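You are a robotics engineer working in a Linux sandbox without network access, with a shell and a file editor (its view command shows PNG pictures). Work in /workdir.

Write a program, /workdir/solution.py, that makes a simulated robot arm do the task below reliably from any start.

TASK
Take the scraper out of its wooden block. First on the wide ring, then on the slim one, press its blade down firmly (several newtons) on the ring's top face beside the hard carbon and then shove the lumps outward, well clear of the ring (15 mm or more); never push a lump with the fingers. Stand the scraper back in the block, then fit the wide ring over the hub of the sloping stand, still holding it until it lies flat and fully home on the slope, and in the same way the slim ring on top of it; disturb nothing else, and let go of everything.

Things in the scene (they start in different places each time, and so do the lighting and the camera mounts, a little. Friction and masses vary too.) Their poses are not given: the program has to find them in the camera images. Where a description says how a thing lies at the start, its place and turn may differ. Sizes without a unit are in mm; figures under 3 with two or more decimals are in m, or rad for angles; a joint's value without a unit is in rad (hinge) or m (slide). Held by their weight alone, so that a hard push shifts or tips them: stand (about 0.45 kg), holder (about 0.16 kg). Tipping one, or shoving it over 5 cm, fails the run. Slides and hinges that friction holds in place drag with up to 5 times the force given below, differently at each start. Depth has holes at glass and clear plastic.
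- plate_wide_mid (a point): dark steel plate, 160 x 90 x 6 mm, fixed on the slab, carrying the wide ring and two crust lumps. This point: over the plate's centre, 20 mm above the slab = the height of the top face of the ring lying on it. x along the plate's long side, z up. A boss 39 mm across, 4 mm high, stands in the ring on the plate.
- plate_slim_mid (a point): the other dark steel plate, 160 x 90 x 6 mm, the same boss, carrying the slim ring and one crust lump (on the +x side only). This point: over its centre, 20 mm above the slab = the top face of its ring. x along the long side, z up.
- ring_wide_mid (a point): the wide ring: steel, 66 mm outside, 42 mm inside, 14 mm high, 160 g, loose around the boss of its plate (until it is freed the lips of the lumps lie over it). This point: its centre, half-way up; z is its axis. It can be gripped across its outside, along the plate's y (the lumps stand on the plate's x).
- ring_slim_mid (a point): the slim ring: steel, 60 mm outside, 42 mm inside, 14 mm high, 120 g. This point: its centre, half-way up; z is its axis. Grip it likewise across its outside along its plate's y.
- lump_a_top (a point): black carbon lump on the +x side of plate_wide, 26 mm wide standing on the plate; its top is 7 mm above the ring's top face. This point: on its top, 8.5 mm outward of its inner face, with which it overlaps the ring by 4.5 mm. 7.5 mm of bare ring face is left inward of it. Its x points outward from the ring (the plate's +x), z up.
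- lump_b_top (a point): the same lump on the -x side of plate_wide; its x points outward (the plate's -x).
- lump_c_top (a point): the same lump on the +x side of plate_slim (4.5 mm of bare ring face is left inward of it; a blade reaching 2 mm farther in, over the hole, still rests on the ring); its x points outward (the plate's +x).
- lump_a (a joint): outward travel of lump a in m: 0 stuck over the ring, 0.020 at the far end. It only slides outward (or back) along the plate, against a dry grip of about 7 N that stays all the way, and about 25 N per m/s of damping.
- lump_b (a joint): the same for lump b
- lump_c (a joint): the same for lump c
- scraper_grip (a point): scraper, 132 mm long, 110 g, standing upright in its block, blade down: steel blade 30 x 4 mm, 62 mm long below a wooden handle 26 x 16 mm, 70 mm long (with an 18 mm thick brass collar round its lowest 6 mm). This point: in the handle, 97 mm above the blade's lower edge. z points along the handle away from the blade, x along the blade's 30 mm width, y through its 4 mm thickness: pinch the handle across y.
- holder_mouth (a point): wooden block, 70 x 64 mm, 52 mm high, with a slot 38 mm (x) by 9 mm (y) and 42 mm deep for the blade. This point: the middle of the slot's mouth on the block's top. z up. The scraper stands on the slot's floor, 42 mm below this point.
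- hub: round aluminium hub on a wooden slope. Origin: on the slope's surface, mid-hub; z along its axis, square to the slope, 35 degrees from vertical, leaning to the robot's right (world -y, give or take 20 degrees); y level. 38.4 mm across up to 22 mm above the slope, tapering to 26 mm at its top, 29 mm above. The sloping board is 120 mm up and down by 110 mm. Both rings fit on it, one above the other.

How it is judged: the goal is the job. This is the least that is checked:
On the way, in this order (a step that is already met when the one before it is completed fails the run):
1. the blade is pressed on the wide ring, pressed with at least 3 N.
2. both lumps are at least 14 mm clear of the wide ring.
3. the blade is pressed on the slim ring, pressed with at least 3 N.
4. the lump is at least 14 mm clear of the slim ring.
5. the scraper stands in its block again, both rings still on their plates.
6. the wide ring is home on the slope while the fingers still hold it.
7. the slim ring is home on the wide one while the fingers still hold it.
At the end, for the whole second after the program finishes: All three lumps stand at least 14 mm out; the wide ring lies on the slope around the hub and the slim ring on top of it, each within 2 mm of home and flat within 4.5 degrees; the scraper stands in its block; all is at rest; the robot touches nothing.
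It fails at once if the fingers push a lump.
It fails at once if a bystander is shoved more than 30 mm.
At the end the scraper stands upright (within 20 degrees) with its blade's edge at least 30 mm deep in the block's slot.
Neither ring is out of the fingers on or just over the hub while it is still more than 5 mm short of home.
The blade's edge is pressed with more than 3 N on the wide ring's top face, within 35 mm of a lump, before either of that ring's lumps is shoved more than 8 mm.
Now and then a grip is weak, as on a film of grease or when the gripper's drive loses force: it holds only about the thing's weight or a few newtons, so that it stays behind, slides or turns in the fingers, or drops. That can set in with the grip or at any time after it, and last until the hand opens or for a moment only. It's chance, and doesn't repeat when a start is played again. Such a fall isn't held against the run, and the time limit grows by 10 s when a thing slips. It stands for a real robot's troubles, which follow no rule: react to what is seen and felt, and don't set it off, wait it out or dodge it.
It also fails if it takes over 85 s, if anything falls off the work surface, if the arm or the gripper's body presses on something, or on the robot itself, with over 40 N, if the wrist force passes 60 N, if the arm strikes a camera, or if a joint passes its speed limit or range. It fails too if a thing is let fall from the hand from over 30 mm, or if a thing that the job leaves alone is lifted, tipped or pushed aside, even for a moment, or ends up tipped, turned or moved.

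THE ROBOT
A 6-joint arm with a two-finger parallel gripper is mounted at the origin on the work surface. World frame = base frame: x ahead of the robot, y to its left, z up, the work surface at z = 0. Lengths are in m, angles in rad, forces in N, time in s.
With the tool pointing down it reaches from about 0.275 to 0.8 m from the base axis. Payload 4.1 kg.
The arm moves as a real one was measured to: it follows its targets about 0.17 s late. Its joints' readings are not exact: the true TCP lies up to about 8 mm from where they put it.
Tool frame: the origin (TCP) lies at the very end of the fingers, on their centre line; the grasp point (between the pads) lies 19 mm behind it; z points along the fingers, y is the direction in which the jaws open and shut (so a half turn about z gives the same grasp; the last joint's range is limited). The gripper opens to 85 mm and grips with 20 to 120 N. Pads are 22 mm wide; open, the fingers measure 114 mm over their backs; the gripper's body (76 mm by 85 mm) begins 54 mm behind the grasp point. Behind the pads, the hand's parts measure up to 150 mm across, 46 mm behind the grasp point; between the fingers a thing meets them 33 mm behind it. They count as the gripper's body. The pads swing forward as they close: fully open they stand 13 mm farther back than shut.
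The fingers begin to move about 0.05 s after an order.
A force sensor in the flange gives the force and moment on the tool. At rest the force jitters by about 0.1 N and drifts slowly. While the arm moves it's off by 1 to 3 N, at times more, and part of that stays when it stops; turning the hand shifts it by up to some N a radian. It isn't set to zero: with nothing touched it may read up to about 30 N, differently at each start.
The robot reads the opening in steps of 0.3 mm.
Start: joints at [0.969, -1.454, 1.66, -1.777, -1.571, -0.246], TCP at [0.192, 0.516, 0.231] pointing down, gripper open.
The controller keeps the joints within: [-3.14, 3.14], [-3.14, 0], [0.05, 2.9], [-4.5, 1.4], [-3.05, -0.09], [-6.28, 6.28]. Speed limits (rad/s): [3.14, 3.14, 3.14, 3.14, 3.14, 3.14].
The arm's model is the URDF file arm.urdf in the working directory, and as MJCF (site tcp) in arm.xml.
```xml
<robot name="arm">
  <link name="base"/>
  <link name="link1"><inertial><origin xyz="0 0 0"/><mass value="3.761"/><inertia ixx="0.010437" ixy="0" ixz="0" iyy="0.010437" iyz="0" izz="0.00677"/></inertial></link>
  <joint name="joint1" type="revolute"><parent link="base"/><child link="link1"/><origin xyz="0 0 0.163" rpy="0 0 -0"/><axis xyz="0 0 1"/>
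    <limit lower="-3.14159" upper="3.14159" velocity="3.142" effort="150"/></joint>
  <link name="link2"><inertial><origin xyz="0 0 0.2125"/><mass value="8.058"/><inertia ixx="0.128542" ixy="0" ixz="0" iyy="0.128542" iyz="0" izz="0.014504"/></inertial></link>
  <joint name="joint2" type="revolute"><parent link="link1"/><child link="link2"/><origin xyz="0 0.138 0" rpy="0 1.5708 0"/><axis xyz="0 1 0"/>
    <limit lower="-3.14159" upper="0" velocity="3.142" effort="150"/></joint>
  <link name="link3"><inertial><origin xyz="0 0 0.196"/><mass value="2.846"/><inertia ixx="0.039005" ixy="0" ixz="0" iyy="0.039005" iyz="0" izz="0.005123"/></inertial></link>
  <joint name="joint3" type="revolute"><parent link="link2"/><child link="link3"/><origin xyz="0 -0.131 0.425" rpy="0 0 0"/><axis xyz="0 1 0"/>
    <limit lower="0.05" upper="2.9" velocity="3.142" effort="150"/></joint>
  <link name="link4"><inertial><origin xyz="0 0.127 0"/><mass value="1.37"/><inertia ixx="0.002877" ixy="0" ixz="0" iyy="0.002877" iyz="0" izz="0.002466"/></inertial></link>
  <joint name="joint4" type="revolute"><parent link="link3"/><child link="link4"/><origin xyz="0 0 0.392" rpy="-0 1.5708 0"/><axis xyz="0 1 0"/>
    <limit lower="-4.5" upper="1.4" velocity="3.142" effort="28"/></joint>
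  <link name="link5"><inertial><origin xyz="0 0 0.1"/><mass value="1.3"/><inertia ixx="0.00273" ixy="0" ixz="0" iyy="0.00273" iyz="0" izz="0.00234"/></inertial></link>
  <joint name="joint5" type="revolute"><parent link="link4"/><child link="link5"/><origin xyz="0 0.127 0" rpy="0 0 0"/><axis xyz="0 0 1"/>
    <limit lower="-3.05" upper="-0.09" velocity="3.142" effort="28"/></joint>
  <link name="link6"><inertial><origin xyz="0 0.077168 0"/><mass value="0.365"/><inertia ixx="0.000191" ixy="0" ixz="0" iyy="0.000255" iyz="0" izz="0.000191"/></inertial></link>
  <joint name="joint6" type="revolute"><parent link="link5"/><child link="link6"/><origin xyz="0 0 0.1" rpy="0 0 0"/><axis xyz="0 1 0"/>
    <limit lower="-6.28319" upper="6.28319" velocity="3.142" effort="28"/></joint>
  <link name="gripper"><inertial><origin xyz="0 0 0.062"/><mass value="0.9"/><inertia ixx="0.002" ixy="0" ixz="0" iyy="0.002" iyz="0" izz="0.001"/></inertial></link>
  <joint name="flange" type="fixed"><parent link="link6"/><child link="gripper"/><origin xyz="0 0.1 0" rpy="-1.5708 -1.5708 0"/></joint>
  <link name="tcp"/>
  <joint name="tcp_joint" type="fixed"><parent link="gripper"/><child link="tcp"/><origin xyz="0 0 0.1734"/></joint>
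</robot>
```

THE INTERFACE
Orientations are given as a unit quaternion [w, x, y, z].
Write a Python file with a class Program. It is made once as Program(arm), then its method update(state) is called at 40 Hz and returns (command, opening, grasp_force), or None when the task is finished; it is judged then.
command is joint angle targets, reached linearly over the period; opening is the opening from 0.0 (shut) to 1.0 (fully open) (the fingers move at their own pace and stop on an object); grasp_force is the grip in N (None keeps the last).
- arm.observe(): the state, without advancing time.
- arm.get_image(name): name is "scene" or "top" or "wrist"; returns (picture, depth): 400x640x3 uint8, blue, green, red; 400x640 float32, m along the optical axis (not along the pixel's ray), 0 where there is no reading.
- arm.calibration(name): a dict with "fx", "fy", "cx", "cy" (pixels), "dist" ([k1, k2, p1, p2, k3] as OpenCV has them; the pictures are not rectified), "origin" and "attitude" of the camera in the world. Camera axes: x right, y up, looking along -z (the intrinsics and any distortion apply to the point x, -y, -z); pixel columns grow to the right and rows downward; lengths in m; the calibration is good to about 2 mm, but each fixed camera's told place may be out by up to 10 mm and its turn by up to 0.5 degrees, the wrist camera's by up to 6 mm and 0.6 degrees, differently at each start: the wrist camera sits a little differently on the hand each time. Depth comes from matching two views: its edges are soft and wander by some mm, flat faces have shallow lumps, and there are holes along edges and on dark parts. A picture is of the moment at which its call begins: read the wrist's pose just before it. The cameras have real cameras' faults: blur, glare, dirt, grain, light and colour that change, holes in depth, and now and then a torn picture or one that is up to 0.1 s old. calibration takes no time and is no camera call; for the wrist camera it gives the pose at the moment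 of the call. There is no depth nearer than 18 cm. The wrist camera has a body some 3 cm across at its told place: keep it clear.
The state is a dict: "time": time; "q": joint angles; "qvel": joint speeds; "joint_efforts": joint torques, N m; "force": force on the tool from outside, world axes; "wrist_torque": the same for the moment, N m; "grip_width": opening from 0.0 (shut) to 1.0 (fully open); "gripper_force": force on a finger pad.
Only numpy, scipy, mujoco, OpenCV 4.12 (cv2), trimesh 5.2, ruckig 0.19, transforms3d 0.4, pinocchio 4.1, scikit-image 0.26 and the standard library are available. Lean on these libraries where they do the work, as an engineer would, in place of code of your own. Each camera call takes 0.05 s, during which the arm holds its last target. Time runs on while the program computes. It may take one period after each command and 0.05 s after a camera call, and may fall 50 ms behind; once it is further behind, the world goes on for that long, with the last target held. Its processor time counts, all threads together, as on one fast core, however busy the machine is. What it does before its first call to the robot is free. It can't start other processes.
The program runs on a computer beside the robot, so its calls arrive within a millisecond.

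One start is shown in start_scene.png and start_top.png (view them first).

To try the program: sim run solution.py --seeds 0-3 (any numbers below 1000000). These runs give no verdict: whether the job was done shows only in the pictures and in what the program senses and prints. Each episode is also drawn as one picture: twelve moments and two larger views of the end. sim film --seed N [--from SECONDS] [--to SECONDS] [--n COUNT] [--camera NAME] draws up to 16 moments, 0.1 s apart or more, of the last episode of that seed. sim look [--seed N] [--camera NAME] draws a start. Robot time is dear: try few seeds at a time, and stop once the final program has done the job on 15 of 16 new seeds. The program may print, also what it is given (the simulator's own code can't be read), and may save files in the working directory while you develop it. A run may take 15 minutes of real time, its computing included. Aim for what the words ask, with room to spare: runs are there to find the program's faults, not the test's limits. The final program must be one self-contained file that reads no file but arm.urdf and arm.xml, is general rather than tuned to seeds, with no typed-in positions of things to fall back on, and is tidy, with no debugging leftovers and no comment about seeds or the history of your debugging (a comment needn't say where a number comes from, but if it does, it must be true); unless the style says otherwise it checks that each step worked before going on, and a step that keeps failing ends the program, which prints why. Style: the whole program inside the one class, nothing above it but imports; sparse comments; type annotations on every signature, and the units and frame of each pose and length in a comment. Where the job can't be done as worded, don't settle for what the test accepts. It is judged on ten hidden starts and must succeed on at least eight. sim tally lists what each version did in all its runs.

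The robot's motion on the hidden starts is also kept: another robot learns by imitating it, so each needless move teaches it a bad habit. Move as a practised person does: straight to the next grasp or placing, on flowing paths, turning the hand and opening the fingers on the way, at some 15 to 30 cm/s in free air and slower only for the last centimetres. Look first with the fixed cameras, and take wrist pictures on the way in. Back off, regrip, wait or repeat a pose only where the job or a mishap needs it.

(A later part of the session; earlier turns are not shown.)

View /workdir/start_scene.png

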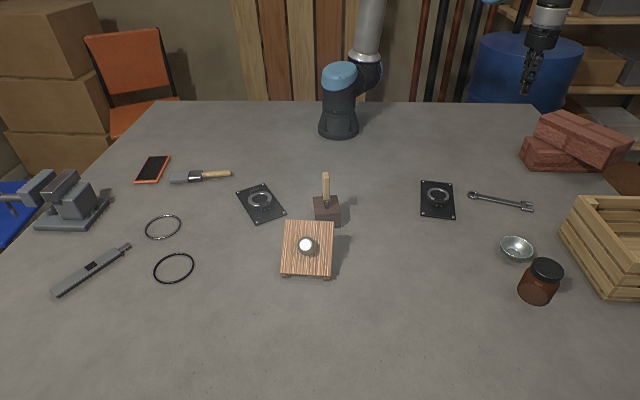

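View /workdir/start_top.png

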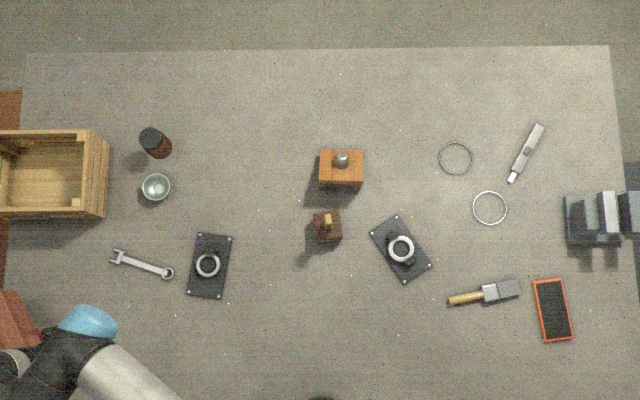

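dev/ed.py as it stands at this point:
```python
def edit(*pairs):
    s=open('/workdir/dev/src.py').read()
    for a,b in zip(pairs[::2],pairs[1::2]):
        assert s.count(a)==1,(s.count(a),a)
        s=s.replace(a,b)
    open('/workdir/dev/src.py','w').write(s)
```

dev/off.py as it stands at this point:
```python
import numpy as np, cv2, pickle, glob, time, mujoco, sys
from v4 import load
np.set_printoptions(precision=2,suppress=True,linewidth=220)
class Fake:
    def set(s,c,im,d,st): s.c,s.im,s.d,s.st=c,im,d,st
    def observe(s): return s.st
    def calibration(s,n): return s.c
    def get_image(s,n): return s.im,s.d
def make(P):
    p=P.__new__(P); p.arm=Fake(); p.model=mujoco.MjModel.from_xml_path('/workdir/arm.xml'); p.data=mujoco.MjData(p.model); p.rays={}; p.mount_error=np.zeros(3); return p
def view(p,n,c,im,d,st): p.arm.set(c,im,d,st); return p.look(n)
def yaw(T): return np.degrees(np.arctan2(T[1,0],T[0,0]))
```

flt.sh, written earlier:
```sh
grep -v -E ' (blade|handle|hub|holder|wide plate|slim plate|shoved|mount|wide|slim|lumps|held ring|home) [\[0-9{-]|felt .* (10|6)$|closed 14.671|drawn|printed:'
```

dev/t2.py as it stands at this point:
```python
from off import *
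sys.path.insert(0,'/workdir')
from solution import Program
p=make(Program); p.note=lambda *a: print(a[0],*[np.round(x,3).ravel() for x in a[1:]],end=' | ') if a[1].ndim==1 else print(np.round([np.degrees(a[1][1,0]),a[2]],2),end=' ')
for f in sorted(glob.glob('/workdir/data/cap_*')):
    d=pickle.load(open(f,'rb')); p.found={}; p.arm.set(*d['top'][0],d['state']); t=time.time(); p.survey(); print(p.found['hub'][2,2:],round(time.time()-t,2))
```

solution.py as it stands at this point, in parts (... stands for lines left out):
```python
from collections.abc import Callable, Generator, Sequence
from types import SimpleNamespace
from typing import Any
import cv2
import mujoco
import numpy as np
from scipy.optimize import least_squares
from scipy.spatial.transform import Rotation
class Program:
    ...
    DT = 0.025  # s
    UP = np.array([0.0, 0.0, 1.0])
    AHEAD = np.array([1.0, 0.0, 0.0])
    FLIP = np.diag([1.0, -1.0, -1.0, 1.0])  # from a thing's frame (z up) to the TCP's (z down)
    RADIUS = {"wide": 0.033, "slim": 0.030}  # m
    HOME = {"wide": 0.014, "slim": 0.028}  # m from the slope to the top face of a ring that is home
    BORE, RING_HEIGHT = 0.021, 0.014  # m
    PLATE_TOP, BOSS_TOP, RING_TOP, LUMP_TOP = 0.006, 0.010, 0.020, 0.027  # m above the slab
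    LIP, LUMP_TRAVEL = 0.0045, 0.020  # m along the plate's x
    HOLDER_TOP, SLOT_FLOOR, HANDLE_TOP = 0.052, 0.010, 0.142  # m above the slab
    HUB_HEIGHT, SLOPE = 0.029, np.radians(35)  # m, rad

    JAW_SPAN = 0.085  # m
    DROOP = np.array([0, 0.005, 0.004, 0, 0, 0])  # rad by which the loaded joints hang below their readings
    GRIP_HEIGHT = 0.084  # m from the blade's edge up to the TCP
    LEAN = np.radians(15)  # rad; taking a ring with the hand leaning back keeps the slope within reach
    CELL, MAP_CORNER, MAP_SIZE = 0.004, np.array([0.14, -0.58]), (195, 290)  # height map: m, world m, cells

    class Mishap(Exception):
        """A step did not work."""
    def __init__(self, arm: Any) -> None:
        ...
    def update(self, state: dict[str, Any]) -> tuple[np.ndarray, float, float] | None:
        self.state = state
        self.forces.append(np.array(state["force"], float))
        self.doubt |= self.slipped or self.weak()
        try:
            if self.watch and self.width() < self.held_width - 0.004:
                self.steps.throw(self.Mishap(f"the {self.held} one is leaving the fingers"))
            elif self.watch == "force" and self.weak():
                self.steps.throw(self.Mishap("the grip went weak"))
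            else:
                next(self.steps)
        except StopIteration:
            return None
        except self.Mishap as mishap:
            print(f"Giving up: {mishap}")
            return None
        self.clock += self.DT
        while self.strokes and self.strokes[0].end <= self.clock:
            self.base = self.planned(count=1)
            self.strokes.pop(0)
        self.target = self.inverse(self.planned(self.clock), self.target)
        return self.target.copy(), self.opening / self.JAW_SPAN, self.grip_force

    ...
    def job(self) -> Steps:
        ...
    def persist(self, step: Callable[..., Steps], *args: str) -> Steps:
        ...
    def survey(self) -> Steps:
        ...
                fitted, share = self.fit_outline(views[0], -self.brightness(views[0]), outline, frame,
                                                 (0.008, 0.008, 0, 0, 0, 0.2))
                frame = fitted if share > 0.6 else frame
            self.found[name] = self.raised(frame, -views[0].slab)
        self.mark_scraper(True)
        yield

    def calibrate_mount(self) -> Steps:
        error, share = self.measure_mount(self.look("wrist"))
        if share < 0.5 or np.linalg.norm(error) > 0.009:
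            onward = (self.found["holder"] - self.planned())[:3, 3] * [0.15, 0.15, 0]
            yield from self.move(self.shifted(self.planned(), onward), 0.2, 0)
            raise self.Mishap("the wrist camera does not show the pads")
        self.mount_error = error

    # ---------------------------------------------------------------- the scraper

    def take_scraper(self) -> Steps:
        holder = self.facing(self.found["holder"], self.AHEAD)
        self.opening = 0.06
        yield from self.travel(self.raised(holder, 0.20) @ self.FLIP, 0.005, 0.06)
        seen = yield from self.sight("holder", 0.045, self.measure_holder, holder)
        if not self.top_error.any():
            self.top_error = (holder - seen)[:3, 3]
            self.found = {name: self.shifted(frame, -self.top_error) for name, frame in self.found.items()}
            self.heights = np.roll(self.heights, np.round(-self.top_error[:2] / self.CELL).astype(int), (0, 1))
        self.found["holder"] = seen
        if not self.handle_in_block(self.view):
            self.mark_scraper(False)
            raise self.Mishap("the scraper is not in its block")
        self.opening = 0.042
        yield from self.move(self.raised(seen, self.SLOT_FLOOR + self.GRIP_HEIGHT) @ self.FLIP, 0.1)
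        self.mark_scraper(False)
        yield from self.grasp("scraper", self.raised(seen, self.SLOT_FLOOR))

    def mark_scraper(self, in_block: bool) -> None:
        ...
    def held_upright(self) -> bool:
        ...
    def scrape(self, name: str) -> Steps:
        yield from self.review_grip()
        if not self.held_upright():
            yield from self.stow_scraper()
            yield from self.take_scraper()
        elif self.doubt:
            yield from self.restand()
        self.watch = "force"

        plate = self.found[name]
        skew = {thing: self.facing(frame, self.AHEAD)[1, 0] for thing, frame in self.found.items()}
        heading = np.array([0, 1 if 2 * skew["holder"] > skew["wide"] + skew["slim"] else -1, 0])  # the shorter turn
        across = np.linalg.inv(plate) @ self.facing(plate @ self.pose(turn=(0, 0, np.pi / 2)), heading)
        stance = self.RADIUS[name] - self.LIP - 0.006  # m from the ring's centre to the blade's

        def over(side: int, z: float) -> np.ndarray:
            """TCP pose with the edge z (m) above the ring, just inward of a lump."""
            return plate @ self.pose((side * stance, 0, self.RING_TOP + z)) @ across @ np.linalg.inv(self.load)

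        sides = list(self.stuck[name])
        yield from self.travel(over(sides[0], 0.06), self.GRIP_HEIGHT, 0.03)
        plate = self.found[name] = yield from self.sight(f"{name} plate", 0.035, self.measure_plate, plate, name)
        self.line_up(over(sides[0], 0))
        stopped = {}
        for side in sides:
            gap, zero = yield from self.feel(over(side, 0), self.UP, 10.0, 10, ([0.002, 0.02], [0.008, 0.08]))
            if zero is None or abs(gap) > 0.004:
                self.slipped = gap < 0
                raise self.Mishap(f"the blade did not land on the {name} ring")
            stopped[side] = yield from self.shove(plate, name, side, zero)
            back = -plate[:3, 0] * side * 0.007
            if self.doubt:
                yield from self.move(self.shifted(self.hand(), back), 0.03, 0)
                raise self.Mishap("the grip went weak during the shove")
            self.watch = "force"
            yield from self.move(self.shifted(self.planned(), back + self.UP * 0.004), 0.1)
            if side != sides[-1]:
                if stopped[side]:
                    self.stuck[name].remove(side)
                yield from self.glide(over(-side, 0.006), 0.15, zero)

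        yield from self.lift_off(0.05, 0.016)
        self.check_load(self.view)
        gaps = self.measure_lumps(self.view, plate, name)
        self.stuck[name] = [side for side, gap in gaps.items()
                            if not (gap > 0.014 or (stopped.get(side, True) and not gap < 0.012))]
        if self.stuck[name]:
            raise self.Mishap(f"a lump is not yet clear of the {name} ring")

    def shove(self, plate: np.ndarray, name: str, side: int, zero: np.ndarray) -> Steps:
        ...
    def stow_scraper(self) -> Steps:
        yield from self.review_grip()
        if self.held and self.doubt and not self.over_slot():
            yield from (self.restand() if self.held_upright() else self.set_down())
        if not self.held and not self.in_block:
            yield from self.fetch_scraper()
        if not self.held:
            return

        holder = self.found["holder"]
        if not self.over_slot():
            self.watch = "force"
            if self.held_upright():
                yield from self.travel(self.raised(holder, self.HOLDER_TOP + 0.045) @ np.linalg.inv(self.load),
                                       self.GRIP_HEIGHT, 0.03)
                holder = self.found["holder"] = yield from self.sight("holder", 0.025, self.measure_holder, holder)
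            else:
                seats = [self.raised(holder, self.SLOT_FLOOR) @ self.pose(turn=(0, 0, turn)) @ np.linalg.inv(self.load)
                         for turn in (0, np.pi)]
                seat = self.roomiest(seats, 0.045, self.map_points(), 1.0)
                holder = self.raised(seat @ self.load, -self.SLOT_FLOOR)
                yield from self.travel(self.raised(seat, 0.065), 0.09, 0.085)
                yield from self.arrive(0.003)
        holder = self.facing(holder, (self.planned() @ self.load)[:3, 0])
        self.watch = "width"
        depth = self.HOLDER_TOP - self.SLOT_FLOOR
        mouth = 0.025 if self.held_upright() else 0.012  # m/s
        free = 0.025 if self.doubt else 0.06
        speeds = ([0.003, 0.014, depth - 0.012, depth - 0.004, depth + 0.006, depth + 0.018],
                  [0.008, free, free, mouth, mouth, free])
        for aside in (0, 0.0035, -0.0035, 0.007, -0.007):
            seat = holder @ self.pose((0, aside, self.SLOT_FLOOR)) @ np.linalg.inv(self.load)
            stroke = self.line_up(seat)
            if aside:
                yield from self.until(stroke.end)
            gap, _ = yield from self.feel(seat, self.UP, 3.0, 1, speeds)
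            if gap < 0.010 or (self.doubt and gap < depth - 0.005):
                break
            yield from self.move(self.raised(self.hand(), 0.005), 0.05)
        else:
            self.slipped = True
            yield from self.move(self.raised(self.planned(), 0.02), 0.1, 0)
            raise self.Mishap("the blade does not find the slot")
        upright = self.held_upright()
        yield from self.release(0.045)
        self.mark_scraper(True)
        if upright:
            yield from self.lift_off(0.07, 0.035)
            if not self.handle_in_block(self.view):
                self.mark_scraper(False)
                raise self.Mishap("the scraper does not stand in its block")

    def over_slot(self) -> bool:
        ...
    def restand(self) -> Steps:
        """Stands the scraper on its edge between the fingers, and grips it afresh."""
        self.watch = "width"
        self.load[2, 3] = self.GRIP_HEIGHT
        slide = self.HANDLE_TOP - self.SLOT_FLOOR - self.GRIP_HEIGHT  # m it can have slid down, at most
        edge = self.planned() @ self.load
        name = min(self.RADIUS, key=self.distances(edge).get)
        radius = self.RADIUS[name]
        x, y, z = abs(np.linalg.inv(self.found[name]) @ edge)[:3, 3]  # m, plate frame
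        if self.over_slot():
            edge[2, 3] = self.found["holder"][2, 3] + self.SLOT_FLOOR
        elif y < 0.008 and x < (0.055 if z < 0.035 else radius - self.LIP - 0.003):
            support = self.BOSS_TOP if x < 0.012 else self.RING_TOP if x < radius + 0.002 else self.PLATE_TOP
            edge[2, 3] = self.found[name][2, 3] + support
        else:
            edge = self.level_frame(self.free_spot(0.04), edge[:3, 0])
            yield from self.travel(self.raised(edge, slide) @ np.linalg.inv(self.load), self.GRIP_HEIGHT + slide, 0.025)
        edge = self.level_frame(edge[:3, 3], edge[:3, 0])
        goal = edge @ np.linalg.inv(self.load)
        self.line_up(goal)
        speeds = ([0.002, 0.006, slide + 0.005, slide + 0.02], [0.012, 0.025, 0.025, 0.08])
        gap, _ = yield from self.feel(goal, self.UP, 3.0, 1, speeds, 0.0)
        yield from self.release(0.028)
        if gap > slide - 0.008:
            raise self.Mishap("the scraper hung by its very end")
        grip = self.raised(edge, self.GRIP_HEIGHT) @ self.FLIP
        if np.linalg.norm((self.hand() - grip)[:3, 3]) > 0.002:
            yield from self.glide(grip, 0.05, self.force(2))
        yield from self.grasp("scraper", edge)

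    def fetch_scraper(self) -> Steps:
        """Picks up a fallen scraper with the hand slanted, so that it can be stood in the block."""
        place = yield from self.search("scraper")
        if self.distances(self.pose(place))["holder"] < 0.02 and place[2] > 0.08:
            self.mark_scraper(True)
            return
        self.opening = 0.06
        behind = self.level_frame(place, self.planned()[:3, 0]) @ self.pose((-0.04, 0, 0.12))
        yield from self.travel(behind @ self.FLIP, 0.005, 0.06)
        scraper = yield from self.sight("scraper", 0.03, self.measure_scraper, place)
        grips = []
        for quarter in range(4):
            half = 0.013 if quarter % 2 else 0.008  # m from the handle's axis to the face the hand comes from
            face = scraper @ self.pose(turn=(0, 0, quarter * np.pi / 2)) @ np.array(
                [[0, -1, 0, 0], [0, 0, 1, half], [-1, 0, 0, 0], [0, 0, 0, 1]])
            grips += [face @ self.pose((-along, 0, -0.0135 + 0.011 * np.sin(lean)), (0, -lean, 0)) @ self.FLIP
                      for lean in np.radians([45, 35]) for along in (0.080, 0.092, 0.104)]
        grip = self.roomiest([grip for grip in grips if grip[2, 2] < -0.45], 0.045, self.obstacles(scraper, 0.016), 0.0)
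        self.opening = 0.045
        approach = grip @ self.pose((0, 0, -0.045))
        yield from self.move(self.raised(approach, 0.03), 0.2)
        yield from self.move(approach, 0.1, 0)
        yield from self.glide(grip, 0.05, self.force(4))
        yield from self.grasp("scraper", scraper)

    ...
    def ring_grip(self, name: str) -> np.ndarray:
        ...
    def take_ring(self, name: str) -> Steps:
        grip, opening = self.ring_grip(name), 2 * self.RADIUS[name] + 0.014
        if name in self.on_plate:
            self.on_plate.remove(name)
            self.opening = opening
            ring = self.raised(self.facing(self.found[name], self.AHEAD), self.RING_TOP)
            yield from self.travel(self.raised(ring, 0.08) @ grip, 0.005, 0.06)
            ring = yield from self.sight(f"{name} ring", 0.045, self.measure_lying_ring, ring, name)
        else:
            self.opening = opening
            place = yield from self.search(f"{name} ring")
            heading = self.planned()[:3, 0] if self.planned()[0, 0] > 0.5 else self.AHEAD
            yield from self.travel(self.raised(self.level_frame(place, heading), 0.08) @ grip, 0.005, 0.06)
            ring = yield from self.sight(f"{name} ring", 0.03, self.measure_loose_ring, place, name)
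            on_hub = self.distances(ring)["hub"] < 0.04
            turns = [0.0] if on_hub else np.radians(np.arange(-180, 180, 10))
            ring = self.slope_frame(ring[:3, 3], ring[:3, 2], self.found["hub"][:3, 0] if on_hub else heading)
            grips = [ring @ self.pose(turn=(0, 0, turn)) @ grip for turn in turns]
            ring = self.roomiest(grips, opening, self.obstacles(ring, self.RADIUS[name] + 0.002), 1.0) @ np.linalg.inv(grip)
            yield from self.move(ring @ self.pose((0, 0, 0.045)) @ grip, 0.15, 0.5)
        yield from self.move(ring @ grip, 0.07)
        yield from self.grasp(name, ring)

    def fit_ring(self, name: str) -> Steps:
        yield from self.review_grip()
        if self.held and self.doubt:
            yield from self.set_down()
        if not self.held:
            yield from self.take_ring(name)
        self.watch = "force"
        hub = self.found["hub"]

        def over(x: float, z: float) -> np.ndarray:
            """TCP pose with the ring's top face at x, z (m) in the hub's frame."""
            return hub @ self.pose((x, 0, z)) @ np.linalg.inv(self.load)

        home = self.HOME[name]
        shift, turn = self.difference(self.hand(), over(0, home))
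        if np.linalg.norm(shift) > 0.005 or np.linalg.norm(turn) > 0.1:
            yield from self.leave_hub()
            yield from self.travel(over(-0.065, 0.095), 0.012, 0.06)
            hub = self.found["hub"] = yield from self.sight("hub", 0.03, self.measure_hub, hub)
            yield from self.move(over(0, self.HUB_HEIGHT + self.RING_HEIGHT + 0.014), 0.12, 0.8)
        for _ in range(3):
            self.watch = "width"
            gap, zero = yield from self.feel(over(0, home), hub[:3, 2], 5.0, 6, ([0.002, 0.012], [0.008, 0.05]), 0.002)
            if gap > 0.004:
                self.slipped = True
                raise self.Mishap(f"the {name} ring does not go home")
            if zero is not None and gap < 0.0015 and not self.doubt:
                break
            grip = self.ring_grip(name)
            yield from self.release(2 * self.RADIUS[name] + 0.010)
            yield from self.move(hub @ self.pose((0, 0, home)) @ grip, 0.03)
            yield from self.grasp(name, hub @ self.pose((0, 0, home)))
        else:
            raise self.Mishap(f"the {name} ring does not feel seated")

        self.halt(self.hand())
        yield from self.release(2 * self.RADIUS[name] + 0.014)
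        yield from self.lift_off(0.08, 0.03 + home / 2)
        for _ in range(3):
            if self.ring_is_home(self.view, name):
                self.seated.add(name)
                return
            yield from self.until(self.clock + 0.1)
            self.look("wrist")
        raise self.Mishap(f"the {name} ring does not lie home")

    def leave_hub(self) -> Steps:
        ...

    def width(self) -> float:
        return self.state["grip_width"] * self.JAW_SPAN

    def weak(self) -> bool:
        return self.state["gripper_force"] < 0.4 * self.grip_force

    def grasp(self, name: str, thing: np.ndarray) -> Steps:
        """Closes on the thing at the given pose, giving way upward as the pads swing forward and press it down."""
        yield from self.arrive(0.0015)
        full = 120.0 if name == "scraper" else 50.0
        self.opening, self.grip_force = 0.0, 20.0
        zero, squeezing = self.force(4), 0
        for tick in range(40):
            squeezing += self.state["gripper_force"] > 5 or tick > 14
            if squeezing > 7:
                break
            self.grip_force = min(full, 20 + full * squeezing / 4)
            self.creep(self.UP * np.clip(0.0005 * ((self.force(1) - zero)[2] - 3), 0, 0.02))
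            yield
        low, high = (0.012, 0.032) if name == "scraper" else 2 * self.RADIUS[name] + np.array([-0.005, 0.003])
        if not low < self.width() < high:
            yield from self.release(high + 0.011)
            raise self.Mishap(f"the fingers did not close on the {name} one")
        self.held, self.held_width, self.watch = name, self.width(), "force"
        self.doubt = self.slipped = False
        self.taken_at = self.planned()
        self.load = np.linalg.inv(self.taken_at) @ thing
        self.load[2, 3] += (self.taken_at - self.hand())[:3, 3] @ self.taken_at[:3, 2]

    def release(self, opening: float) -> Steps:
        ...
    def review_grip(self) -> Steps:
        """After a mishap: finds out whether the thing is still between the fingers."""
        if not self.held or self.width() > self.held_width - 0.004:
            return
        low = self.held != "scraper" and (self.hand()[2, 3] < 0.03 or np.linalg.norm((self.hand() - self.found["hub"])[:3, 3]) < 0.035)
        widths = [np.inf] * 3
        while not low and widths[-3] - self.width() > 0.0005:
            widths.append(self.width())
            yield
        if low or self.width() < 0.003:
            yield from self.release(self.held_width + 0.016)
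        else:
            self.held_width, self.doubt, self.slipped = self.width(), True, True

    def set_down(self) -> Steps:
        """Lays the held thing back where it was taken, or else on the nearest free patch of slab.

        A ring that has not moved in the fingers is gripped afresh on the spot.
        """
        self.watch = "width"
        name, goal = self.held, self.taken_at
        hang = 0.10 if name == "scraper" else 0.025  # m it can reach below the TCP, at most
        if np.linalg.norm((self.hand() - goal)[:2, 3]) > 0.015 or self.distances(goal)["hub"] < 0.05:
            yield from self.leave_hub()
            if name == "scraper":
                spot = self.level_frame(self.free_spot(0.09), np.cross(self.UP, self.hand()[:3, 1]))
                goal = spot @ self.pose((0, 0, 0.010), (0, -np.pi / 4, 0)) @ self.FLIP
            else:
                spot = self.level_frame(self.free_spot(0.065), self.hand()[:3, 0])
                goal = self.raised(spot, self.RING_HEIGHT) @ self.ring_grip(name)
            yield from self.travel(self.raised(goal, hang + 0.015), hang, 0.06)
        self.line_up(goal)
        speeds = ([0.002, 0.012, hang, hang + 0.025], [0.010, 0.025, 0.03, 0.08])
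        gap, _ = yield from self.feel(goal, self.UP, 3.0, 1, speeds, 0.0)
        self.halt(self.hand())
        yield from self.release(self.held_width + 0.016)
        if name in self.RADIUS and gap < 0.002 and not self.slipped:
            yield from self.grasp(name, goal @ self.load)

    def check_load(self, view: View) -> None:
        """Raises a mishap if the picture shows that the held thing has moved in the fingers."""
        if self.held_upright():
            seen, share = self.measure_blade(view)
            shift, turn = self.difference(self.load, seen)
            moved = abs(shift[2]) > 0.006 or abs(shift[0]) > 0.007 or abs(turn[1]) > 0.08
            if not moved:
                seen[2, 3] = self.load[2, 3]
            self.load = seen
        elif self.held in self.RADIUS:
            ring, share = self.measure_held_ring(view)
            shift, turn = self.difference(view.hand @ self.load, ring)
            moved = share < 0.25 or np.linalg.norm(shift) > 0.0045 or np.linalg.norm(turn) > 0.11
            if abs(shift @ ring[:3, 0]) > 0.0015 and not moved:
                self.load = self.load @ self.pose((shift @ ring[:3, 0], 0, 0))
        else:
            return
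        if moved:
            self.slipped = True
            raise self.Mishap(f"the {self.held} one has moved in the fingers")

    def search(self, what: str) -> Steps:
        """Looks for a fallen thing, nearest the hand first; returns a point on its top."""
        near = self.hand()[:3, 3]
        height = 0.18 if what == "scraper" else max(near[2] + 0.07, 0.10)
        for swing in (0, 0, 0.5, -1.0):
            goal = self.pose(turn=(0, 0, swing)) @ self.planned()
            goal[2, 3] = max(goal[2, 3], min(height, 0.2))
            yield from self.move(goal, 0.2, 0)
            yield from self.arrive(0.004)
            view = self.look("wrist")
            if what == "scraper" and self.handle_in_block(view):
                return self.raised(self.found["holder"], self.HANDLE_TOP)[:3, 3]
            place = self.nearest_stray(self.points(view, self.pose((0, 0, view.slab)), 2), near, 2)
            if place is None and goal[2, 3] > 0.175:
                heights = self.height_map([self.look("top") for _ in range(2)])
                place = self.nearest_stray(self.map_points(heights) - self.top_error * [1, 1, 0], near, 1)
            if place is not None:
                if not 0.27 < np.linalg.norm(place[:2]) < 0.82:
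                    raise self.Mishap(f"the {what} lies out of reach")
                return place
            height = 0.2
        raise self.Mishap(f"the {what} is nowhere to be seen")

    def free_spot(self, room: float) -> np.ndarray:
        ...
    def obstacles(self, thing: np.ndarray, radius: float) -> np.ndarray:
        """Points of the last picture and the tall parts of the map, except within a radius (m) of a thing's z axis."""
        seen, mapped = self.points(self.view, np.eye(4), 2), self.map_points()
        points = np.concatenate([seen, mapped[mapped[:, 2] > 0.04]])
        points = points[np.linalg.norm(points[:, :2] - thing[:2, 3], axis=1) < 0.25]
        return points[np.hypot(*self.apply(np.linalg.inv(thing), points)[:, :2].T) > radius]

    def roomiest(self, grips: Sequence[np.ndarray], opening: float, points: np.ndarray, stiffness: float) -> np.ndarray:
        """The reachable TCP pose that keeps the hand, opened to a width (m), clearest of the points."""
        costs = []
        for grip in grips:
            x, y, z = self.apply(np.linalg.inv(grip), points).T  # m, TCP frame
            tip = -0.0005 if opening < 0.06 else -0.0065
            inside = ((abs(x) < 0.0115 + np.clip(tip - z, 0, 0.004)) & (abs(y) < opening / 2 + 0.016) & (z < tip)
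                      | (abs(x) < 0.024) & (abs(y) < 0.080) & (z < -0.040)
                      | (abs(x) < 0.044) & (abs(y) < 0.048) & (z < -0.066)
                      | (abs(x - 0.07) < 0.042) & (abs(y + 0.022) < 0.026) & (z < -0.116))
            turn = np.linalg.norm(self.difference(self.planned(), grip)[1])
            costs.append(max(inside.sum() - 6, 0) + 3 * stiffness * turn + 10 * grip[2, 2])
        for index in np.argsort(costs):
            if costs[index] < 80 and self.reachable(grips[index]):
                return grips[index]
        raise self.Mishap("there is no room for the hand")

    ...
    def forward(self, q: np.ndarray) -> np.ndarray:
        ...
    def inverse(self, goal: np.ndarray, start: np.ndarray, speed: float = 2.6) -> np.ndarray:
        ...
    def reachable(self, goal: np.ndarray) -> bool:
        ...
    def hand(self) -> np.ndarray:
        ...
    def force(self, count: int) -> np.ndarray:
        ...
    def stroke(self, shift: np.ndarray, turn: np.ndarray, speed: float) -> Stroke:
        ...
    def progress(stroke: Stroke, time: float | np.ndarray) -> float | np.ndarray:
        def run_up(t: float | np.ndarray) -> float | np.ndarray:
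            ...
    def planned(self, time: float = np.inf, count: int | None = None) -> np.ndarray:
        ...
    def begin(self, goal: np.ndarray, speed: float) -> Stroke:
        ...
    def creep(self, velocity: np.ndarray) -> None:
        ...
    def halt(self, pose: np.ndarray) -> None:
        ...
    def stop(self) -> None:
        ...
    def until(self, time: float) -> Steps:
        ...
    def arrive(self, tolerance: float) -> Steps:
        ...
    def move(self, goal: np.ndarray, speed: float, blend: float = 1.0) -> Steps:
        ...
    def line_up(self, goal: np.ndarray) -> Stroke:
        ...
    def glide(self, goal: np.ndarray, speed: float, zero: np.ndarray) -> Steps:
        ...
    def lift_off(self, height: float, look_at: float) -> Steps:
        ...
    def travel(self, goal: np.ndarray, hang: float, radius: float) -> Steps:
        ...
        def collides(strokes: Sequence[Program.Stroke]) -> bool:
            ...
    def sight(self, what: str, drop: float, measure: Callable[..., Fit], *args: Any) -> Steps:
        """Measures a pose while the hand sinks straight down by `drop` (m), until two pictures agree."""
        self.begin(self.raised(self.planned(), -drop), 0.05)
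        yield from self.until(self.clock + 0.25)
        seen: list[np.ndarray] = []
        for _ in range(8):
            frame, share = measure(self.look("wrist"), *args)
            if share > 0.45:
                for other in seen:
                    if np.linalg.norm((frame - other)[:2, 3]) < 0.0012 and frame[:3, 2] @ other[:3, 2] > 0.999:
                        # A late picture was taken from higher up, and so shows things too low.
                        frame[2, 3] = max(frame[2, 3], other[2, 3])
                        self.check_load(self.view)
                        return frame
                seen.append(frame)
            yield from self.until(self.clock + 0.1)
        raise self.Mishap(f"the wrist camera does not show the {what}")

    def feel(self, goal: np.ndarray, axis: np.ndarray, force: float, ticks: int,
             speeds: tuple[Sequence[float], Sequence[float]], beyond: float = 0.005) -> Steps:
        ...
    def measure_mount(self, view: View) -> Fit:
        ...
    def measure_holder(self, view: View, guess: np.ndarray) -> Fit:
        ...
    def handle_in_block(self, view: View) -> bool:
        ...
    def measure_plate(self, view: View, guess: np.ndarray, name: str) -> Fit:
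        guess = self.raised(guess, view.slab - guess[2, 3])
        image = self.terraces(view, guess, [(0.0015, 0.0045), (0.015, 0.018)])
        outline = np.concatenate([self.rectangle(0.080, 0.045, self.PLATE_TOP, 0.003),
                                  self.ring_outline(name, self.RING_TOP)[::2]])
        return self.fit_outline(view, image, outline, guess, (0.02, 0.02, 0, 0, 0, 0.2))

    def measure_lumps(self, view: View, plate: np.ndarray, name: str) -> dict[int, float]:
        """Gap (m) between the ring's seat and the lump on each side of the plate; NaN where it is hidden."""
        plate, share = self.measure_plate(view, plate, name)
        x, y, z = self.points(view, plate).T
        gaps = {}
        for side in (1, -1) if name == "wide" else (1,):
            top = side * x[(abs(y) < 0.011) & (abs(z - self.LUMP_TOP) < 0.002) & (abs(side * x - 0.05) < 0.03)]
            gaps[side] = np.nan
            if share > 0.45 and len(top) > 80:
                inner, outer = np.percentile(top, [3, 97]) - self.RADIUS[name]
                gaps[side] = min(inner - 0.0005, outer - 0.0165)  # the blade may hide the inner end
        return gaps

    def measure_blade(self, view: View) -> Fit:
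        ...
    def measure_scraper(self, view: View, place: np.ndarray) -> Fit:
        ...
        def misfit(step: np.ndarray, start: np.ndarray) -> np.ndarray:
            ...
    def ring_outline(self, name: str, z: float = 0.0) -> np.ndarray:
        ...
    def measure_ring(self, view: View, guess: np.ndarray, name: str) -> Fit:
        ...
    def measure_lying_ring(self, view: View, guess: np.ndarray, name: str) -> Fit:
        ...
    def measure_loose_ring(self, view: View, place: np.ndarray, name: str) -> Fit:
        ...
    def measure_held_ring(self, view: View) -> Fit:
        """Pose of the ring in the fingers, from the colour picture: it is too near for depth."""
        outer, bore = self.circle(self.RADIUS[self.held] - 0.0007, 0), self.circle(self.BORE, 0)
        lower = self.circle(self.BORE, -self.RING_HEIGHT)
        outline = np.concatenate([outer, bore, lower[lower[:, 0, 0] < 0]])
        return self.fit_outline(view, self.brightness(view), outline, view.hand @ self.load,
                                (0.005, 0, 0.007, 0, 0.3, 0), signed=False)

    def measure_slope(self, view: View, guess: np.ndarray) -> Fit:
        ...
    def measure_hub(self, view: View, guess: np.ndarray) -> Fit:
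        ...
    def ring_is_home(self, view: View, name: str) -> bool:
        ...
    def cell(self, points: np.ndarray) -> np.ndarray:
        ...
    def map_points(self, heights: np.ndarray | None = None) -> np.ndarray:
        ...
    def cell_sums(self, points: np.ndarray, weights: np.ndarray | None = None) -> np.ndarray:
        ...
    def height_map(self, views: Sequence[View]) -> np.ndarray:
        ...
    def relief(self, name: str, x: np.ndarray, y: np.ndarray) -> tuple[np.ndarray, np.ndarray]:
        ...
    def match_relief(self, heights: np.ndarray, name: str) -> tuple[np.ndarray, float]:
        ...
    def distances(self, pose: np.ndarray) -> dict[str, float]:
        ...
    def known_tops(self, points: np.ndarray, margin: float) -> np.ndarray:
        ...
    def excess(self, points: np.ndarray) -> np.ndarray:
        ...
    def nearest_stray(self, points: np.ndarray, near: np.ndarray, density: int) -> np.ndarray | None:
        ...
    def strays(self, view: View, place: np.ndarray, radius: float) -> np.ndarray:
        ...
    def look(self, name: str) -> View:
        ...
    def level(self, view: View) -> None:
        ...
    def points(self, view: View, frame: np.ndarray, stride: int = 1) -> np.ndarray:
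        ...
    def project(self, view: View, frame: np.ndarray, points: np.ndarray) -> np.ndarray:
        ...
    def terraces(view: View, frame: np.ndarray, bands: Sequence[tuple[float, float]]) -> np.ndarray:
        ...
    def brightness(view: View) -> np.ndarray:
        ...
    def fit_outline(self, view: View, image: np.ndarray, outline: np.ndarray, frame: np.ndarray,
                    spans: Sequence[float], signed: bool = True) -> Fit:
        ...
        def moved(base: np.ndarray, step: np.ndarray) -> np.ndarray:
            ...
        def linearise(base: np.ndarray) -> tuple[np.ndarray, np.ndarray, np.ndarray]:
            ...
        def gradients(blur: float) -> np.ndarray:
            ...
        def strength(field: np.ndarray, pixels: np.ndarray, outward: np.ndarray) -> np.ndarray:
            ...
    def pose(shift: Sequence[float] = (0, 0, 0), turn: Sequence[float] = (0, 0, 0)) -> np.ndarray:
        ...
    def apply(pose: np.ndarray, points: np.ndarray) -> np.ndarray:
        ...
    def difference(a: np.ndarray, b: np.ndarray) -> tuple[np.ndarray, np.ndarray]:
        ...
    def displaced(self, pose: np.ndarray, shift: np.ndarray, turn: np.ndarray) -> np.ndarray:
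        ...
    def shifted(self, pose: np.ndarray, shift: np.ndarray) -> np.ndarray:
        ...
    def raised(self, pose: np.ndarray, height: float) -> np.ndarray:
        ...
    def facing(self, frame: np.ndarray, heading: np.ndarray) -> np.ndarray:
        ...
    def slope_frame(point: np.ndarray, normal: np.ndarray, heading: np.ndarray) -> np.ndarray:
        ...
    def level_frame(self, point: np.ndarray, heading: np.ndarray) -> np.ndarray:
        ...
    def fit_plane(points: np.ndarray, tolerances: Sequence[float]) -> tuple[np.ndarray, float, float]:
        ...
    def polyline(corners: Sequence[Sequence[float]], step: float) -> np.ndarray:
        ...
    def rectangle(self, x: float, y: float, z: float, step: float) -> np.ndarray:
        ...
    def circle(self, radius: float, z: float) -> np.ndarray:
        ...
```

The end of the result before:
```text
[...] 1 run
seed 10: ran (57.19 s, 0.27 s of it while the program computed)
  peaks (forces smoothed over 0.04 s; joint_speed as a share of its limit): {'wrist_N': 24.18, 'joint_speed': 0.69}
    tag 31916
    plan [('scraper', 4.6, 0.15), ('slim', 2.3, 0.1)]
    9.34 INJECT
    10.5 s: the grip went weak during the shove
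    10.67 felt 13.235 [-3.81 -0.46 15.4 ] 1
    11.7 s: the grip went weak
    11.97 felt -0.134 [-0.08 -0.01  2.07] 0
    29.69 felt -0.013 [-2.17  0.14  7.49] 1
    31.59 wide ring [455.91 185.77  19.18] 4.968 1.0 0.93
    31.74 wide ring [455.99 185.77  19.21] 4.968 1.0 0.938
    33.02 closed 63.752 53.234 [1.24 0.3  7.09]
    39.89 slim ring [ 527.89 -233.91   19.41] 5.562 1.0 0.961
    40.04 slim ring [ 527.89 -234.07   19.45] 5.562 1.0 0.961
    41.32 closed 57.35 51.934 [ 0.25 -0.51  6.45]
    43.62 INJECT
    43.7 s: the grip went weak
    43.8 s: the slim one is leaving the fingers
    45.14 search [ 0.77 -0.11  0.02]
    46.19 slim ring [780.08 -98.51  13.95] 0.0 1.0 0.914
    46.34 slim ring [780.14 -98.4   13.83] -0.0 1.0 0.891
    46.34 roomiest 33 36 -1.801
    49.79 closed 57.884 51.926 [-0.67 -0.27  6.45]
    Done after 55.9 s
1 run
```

```bash
cd /workdir/dev; python3 - <<'E'
from ed import edit
s=open('src.py').read()
def between(a,b): return s[s.index(a):s.index(b)]
edit(
between('    def calibrate_mount','    # ---------------------------------------------------------------- the scraper'),
'''    def calibrate_mount(self) -> Steps:
        (first, _), (error, share) = (self.measure_mount(self.look("wrist")) for _ in range(2))
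        self.note("mount", error * 1000, share)  #DEV
        if share < 0.5 or np.linalg.norm(error) > 0.009 or np.linalg.norm(error - first) > 0.0006:
            onward = (self.found["holder"] - self.planned())[:3, 3] * [0.15, 0.15, 0]
            yield from self.move(self.shifted(self.planned(), onward), 0.2, 0)
            raise self.Mishap("the wrist camera does not show the pads")
        self.mount_error = (first + error) / 2

''',
'''    JAW_SPAN = 0.085  # m
''','''    JAW_SPAN, OPEN_FOR_HANDLE, OPEN_FOR_RING = 0.085, 0.045, 0.080  # m
''',
'''        self.opening = 0.06
        yield from self.travel(self.raised(holder, 0.20)''','''        self.opening = self.OPEN_FOR_HANDLE
        yield from self.travel(self.raised(holder, 0.20)''',
"        self.opening = 0.042\n","",
"yield from self.release(0.045)","yield from self.release(self.OPEN_FOR_HANDLE)",
'''        self.opening = 0.06
        behind''','''        self.opening = self.OPEN_FOR_HANDLE
        behind''',
'''        grip = self.roomiest([grip for grip in grips if grip[2, 2] < -0.45], 0.045, self.obstacles(scraper, 0.016), 0.0)
        self.opening = 0.045
''','''        grip = self.roomiest([grip for grip in grips if grip[2, 2] < -0.45], self.obstacles(scraper, 0.016), 0.0)
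''',
"self.roomiest(seats, 0.045, self.map_points(), 1.0)","self.roomiest(seats, self.map_points(), 3.0)",
"self.roomiest(grips, opening, self.obstacles(ring, self.RADIUS[name] + 0.002), 1.0)","self.roomiest(grips, self.obstacles(ring, self.RADIUS[name] + 0.002), 3.0)",
'''    def roomiest(self, grips: Sequence[np.ndarray], opening: float, points: np.ndarray, stiffness: float) -> np.ndarray:
        """The reachable TCP pose that keeps the hand, opened to a width (m), clearest of the points."""
        costs = []
''','''    def roomiest(self, grips: Sequence[np.ndarray], points: np.ndarray, turn_cost: float) -> np.ndarray:
        """The reachable TCP pose that keeps the open hand clearest of the points; turn_cost is in points per rad."""
        opening, costs = max(self.opening, self.OPEN_FOR_HANDLE), []
''',
"3 * stiffness * turn","turn_cost * turn",
"tip = -0.0005 if opening < 0.06 else -0.0065","tip = -0.0005 if opening < 0.06 else -0.006",
'''        grip, opening = self.ring_grip(name), 2 * self.RADIUS[name] + 0.014
''','''        grip, self.opening = self.ring_grip(name), self.OPEN_FOR_RING
''',
'''            self.on_plate.remove(name)
            self.opening = opening
''','''            self.on_plate.remove(name)
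''',
'''            self.opening = opening
            place''','''            place''',
"yield from self.release(2 * self.RADIUS[name] + 0.010)","yield from self.release(self.OPEN_FOR_RING)",
"yield from self.release(2 * self.RADIUS[name] + 0.014)","yield from self.release(self.OPEN_FOR_RING)",
'''        if gap > slide - 0.008:
            raise self.Mishap("the scraper hung by its very end")
''','',
'''        gap, _ = yield from self.feel(goal, self.UP, 3.0, 1, speeds, 0.0)
        yield from self.release(0.028)''','''        yield from self.feel(goal, self.UP, 3.0, 1, speeds, 0.0)
        yield from self.release(0.028)''',
between('        low, high = (0.012','        self.held, self.held_width, self.watch = name'),
'''        low, high = (0.008, 0.032) if name == "scraper" else 2 * self.RADIUS[name] + np.array([-0.006, 0.003])
        if not low < self.width() < high:
            yield from self.release(self.opening_for(name))
            raise self.Mishap(f"the fingers did not close on {self.called(name)}")
''',
'''    def grasp(self''','''    def opening_for(self, name: str) -> float:
        return self.OPEN_FOR_HANDLE if name == "scraper" else self.OPEN_FOR_RING

    def called(self, name: str) -> str:
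        return f"the {name} ring" if name in self.RADIUS else f"the {name}"

    def grasp(self''',
'f"the {self.held} one is leaving the fingers"','f"{self.called(self.held)} is leaving the fingers"',
'''        if low or self.width() < 0.003:
            yield from self.release(self.held_width + 0.016)''','''        if low or self.width() < 0.003:
            yield from self.release(self.opening_for(self.held))''',
'''        yield from self.release(self.held_width + 0.016)
        if name''','''        yield from self.release(self.opening_for(name))
        if name''',
between('    def check_load','    def search('),
'''    def check_load(self) -> None:
        """Raises a mishap if the last picture, and a second one, show that the held thing has moved in the fingers."""
        if self.held != "scraper" and self.held not in self.RADIUS or self.held == "scraper" and not self.held_upright():
            return
        for again in (False, True):
            view = self.look("wrist") if again else self.view
            seen, share = self.measure_blade(view) if self.held == "scraper" else self.measure_held_ring(view)
            shift, turn = self.difference(self.load, seen)
            self.note("load", self.held, shift * 1000, np.degrees(turn[1]), share)  #DEV
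            if share < 0.5:
                return
            if np.linalg.norm(shift) < 0.006 and abs(turn[1]) < 0.11:
                aside = shift @ self.load[:3, 0]
                if abs(aside) > 0.002:
                    self.load = self.load @ self.pose((aside, 0, 0))
                return
        self.load, self.slipped = seen, True
        raise self.Mishap(f"{self.called(self.held)} has moved in the fingers")

''',
'''        self.check_load(self.view)
        gaps = self.measure_lumps(self.view, plate, name)
''','''        gaps = self.measure_lumps(self.view, plate, name)
''',
'''        if self.stuck[name]:
            raise self.Mishap(f"a lump is not yet clear of the {name} ring")
''','''        self.check_load()
        if self.stuck[name]:
            raise self.Mishap(f"a lump is not yet clear of the {name} ring")
''',
"self.check_load(self.view)\n                        return","self.check_load()\n                        return",
'''"""Pose of the ring in the fingers, from the colour picture: it is too near for depth."""''','''"""The held ring's pose in the TCP frame, from the colour picture: it is too near for depth."""''',
'''        return self.fit_outline(view, self.brightness(view), outline, view.hand @ self.load,
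                                (0.005, 0, 0.007, 0, 0.3, 0), signed=False)
''','''        ring, share = self.fit_outline(view, self.brightness(view), outline, view.hand @ self.load,
                                       (0.005, 0, 0.007, 0, 0.3, 0), signed=False)
        return np.linalg.inv(view.hand) @ ring, share
''',
"0.27 < np.linalg.norm(place[:2]) < 0.82","0.27 < np.linalg.norm(place[:2]) < 0.86",
'''        return self.fit_outline(view, image, outline, guess, (0.02, 0.02, 0, 0, 0, 0.2))
''','''        plate, share = self.fit_outline(view, image, outline, guess, (0.02, 0.02, 0, 0, 0, 0.2))
        if name == "slim" and len(self.lump_top(view, plate, -1)) > 80 + 2 * len(self.lump_top(view, plate, 1)):
            plate = plate @ self.pose(turn=(0, 0, np.pi))
        return plate, share

    def lump_top(self, view: View, plate: np.ndarray, side: int) -> np.ndarray:
        """How far out from the plate's centre (m) each point seen on the lump's top lies."""
        x, y, z = self.points(view, plate).T
        return side * x[(abs(y) < 0.011) & (abs(z - self.LUMP_TOP) < 0.002) & (abs(side * x - 0.05) < 0.03)]
''',
'''        x, y, z = self.points(view, plate).T
        gaps = {}
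''','''        gaps = {}
''',
'''            top = side * x[(abs(y) < 0.011) & (abs(z - self.LUMP_TOP) < 0.002) & (abs(side * x - 0.05) < 0.03)]
            gaps[side] = np.nan
''','''            top, gaps[side] = self.lump_top(view, plate, side), np.nan
''',
'''        across = np.linalg.inv(plate) @ self.facing(plate @ self.pose(turn=(0, 0, np.pi / 2)), heading)
''','''        heading = self.facing(plate @ self.pose(turn=(0, 0, np.pi / 2)), heading)[:3, 0]
''',
'''            return plate @ self.pose((side * stance, 0, self.RING_TOP + z)) @ across @ np.linalg.inv(self.load)
''','''            edge = plate @ self.pose((side * stance, 0, self.RING_TOP + z), (0, 0, np.pi / 2))
            return self.facing(edge, heading) @ np.linalg.inv(self.load)
''',
)
E
sed -i 's/if self.held != "scraper" and self.held not in self.RADIUS or self.held == "scraper" and not self.held_upright():/if not (self.held_upright() or self.held in self.RADIUS):/' src.py
sed -i 's/(blade|/(load|blade|/; s/ \[\\\[0-9{-\]/ [\\[0-9{a-z-]/' flt.sh; cat flt.sh
cat > t5.py <<'E'
from off import *
from src import Program
p=make(Program); p.note=lambda *a:None
for f in sorted(glob.glob('/workdir/data/cap_*')):
    d=pickle.load(open(f,'rb')); p.found={}; p.arm.set(*d['top'][0],d['state']); next(p.survey())
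    H=np.clip(p.height_map([p.look('top')]),-.01,.11); o=[]
    for n in ('hub','holder','wide','slim'):
        h=H.copy(); e=p.match_relief(h,n)[1]; cv2.circle(h,p.cell(p.found[n][:3,3])[::-1].tolist(),11,0,-1)
        if n=='slim': cv2.circle(h,p.cell(p.found['wide'][:3,3])[::-1].tolist(),11,0,-1)
        o+=[e,p.match_relief(h,n)[1]]
    print(f[-9:-4],np.array(o))
E
python3 t5.py
```

```text
grep -v -E ' (load|blade|handle|hub|holder|wide plate|slim plate|shoved|mount|wide|slim|lumps|held ring|home) [\[0-9{a-z-]|felt .* (10|6)$|closed 14.671|drawn|printed:'
02782 [0.07 0.35 0.06 0.24 0.05 0.17 0.07 0.34]
04420 [0.07 0.35 0.04 0.22 0.06 0.18 0.07 0.3 ]
04759 [0.07 0.37 0.04 0.2  0.07 0.17 0.08 0.34]
07665 [0.07 0.34 0.04 0.21 0.04 0.13 0.05 0.36]
07704 [0.08 0.34 0.04 0.25 0.07 0.18 0.06 0.31]
61045 [0.08 0.33 0.04 0.24 0.08 0.15 0.06 0.36]
12286 [0.06 0.34 0.04 0.24 0.05 0.21 0.07 0.33]
16568 [0.05 0.39 0.02 0.22 0.05 0.19 0.09 0.41]
61672 [0.07 0.33 0.02 0.26 0.05 0.13 0.05 0.33]
20229 [0.06 0.34 0.09 0.22 0.07 0.13 0.05 0.4 ]
25374 [0.08 0.37 0.05 0.22 0.05 0.18 0.07 0.37]
26671 [0.06 0.34 0.04 0.24 0.04 0.15 0.06 0.35]
29035 [0.07 0.38 0.03 0.24 0.05 0.12 0.07 0.34]
30157 [0.05 0.38 0.02 0.2  0.05 0.15 0.07 0.49]
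30370 [0.06 0.36 0.04 0.24 0.05 0.14 0.06 0.37]
30518 [0.06 0.37 0.03 0.24 0.05 0.15 0.06 0.36]
31916 [0.07 0.35 0.05 0.21 0.07 0.14 0.06 0.3 ]
88520 [0.06 0.42 0.04 0.21 0.06 0.15 0.05 0.33]
94606 [0.06 0.32 0.07 0.25 0.06 0.15 0.05 0.4 ]
99586 [0.06 0.37 0.05 0.21 0.06 0.17 0.06 0.34]
```

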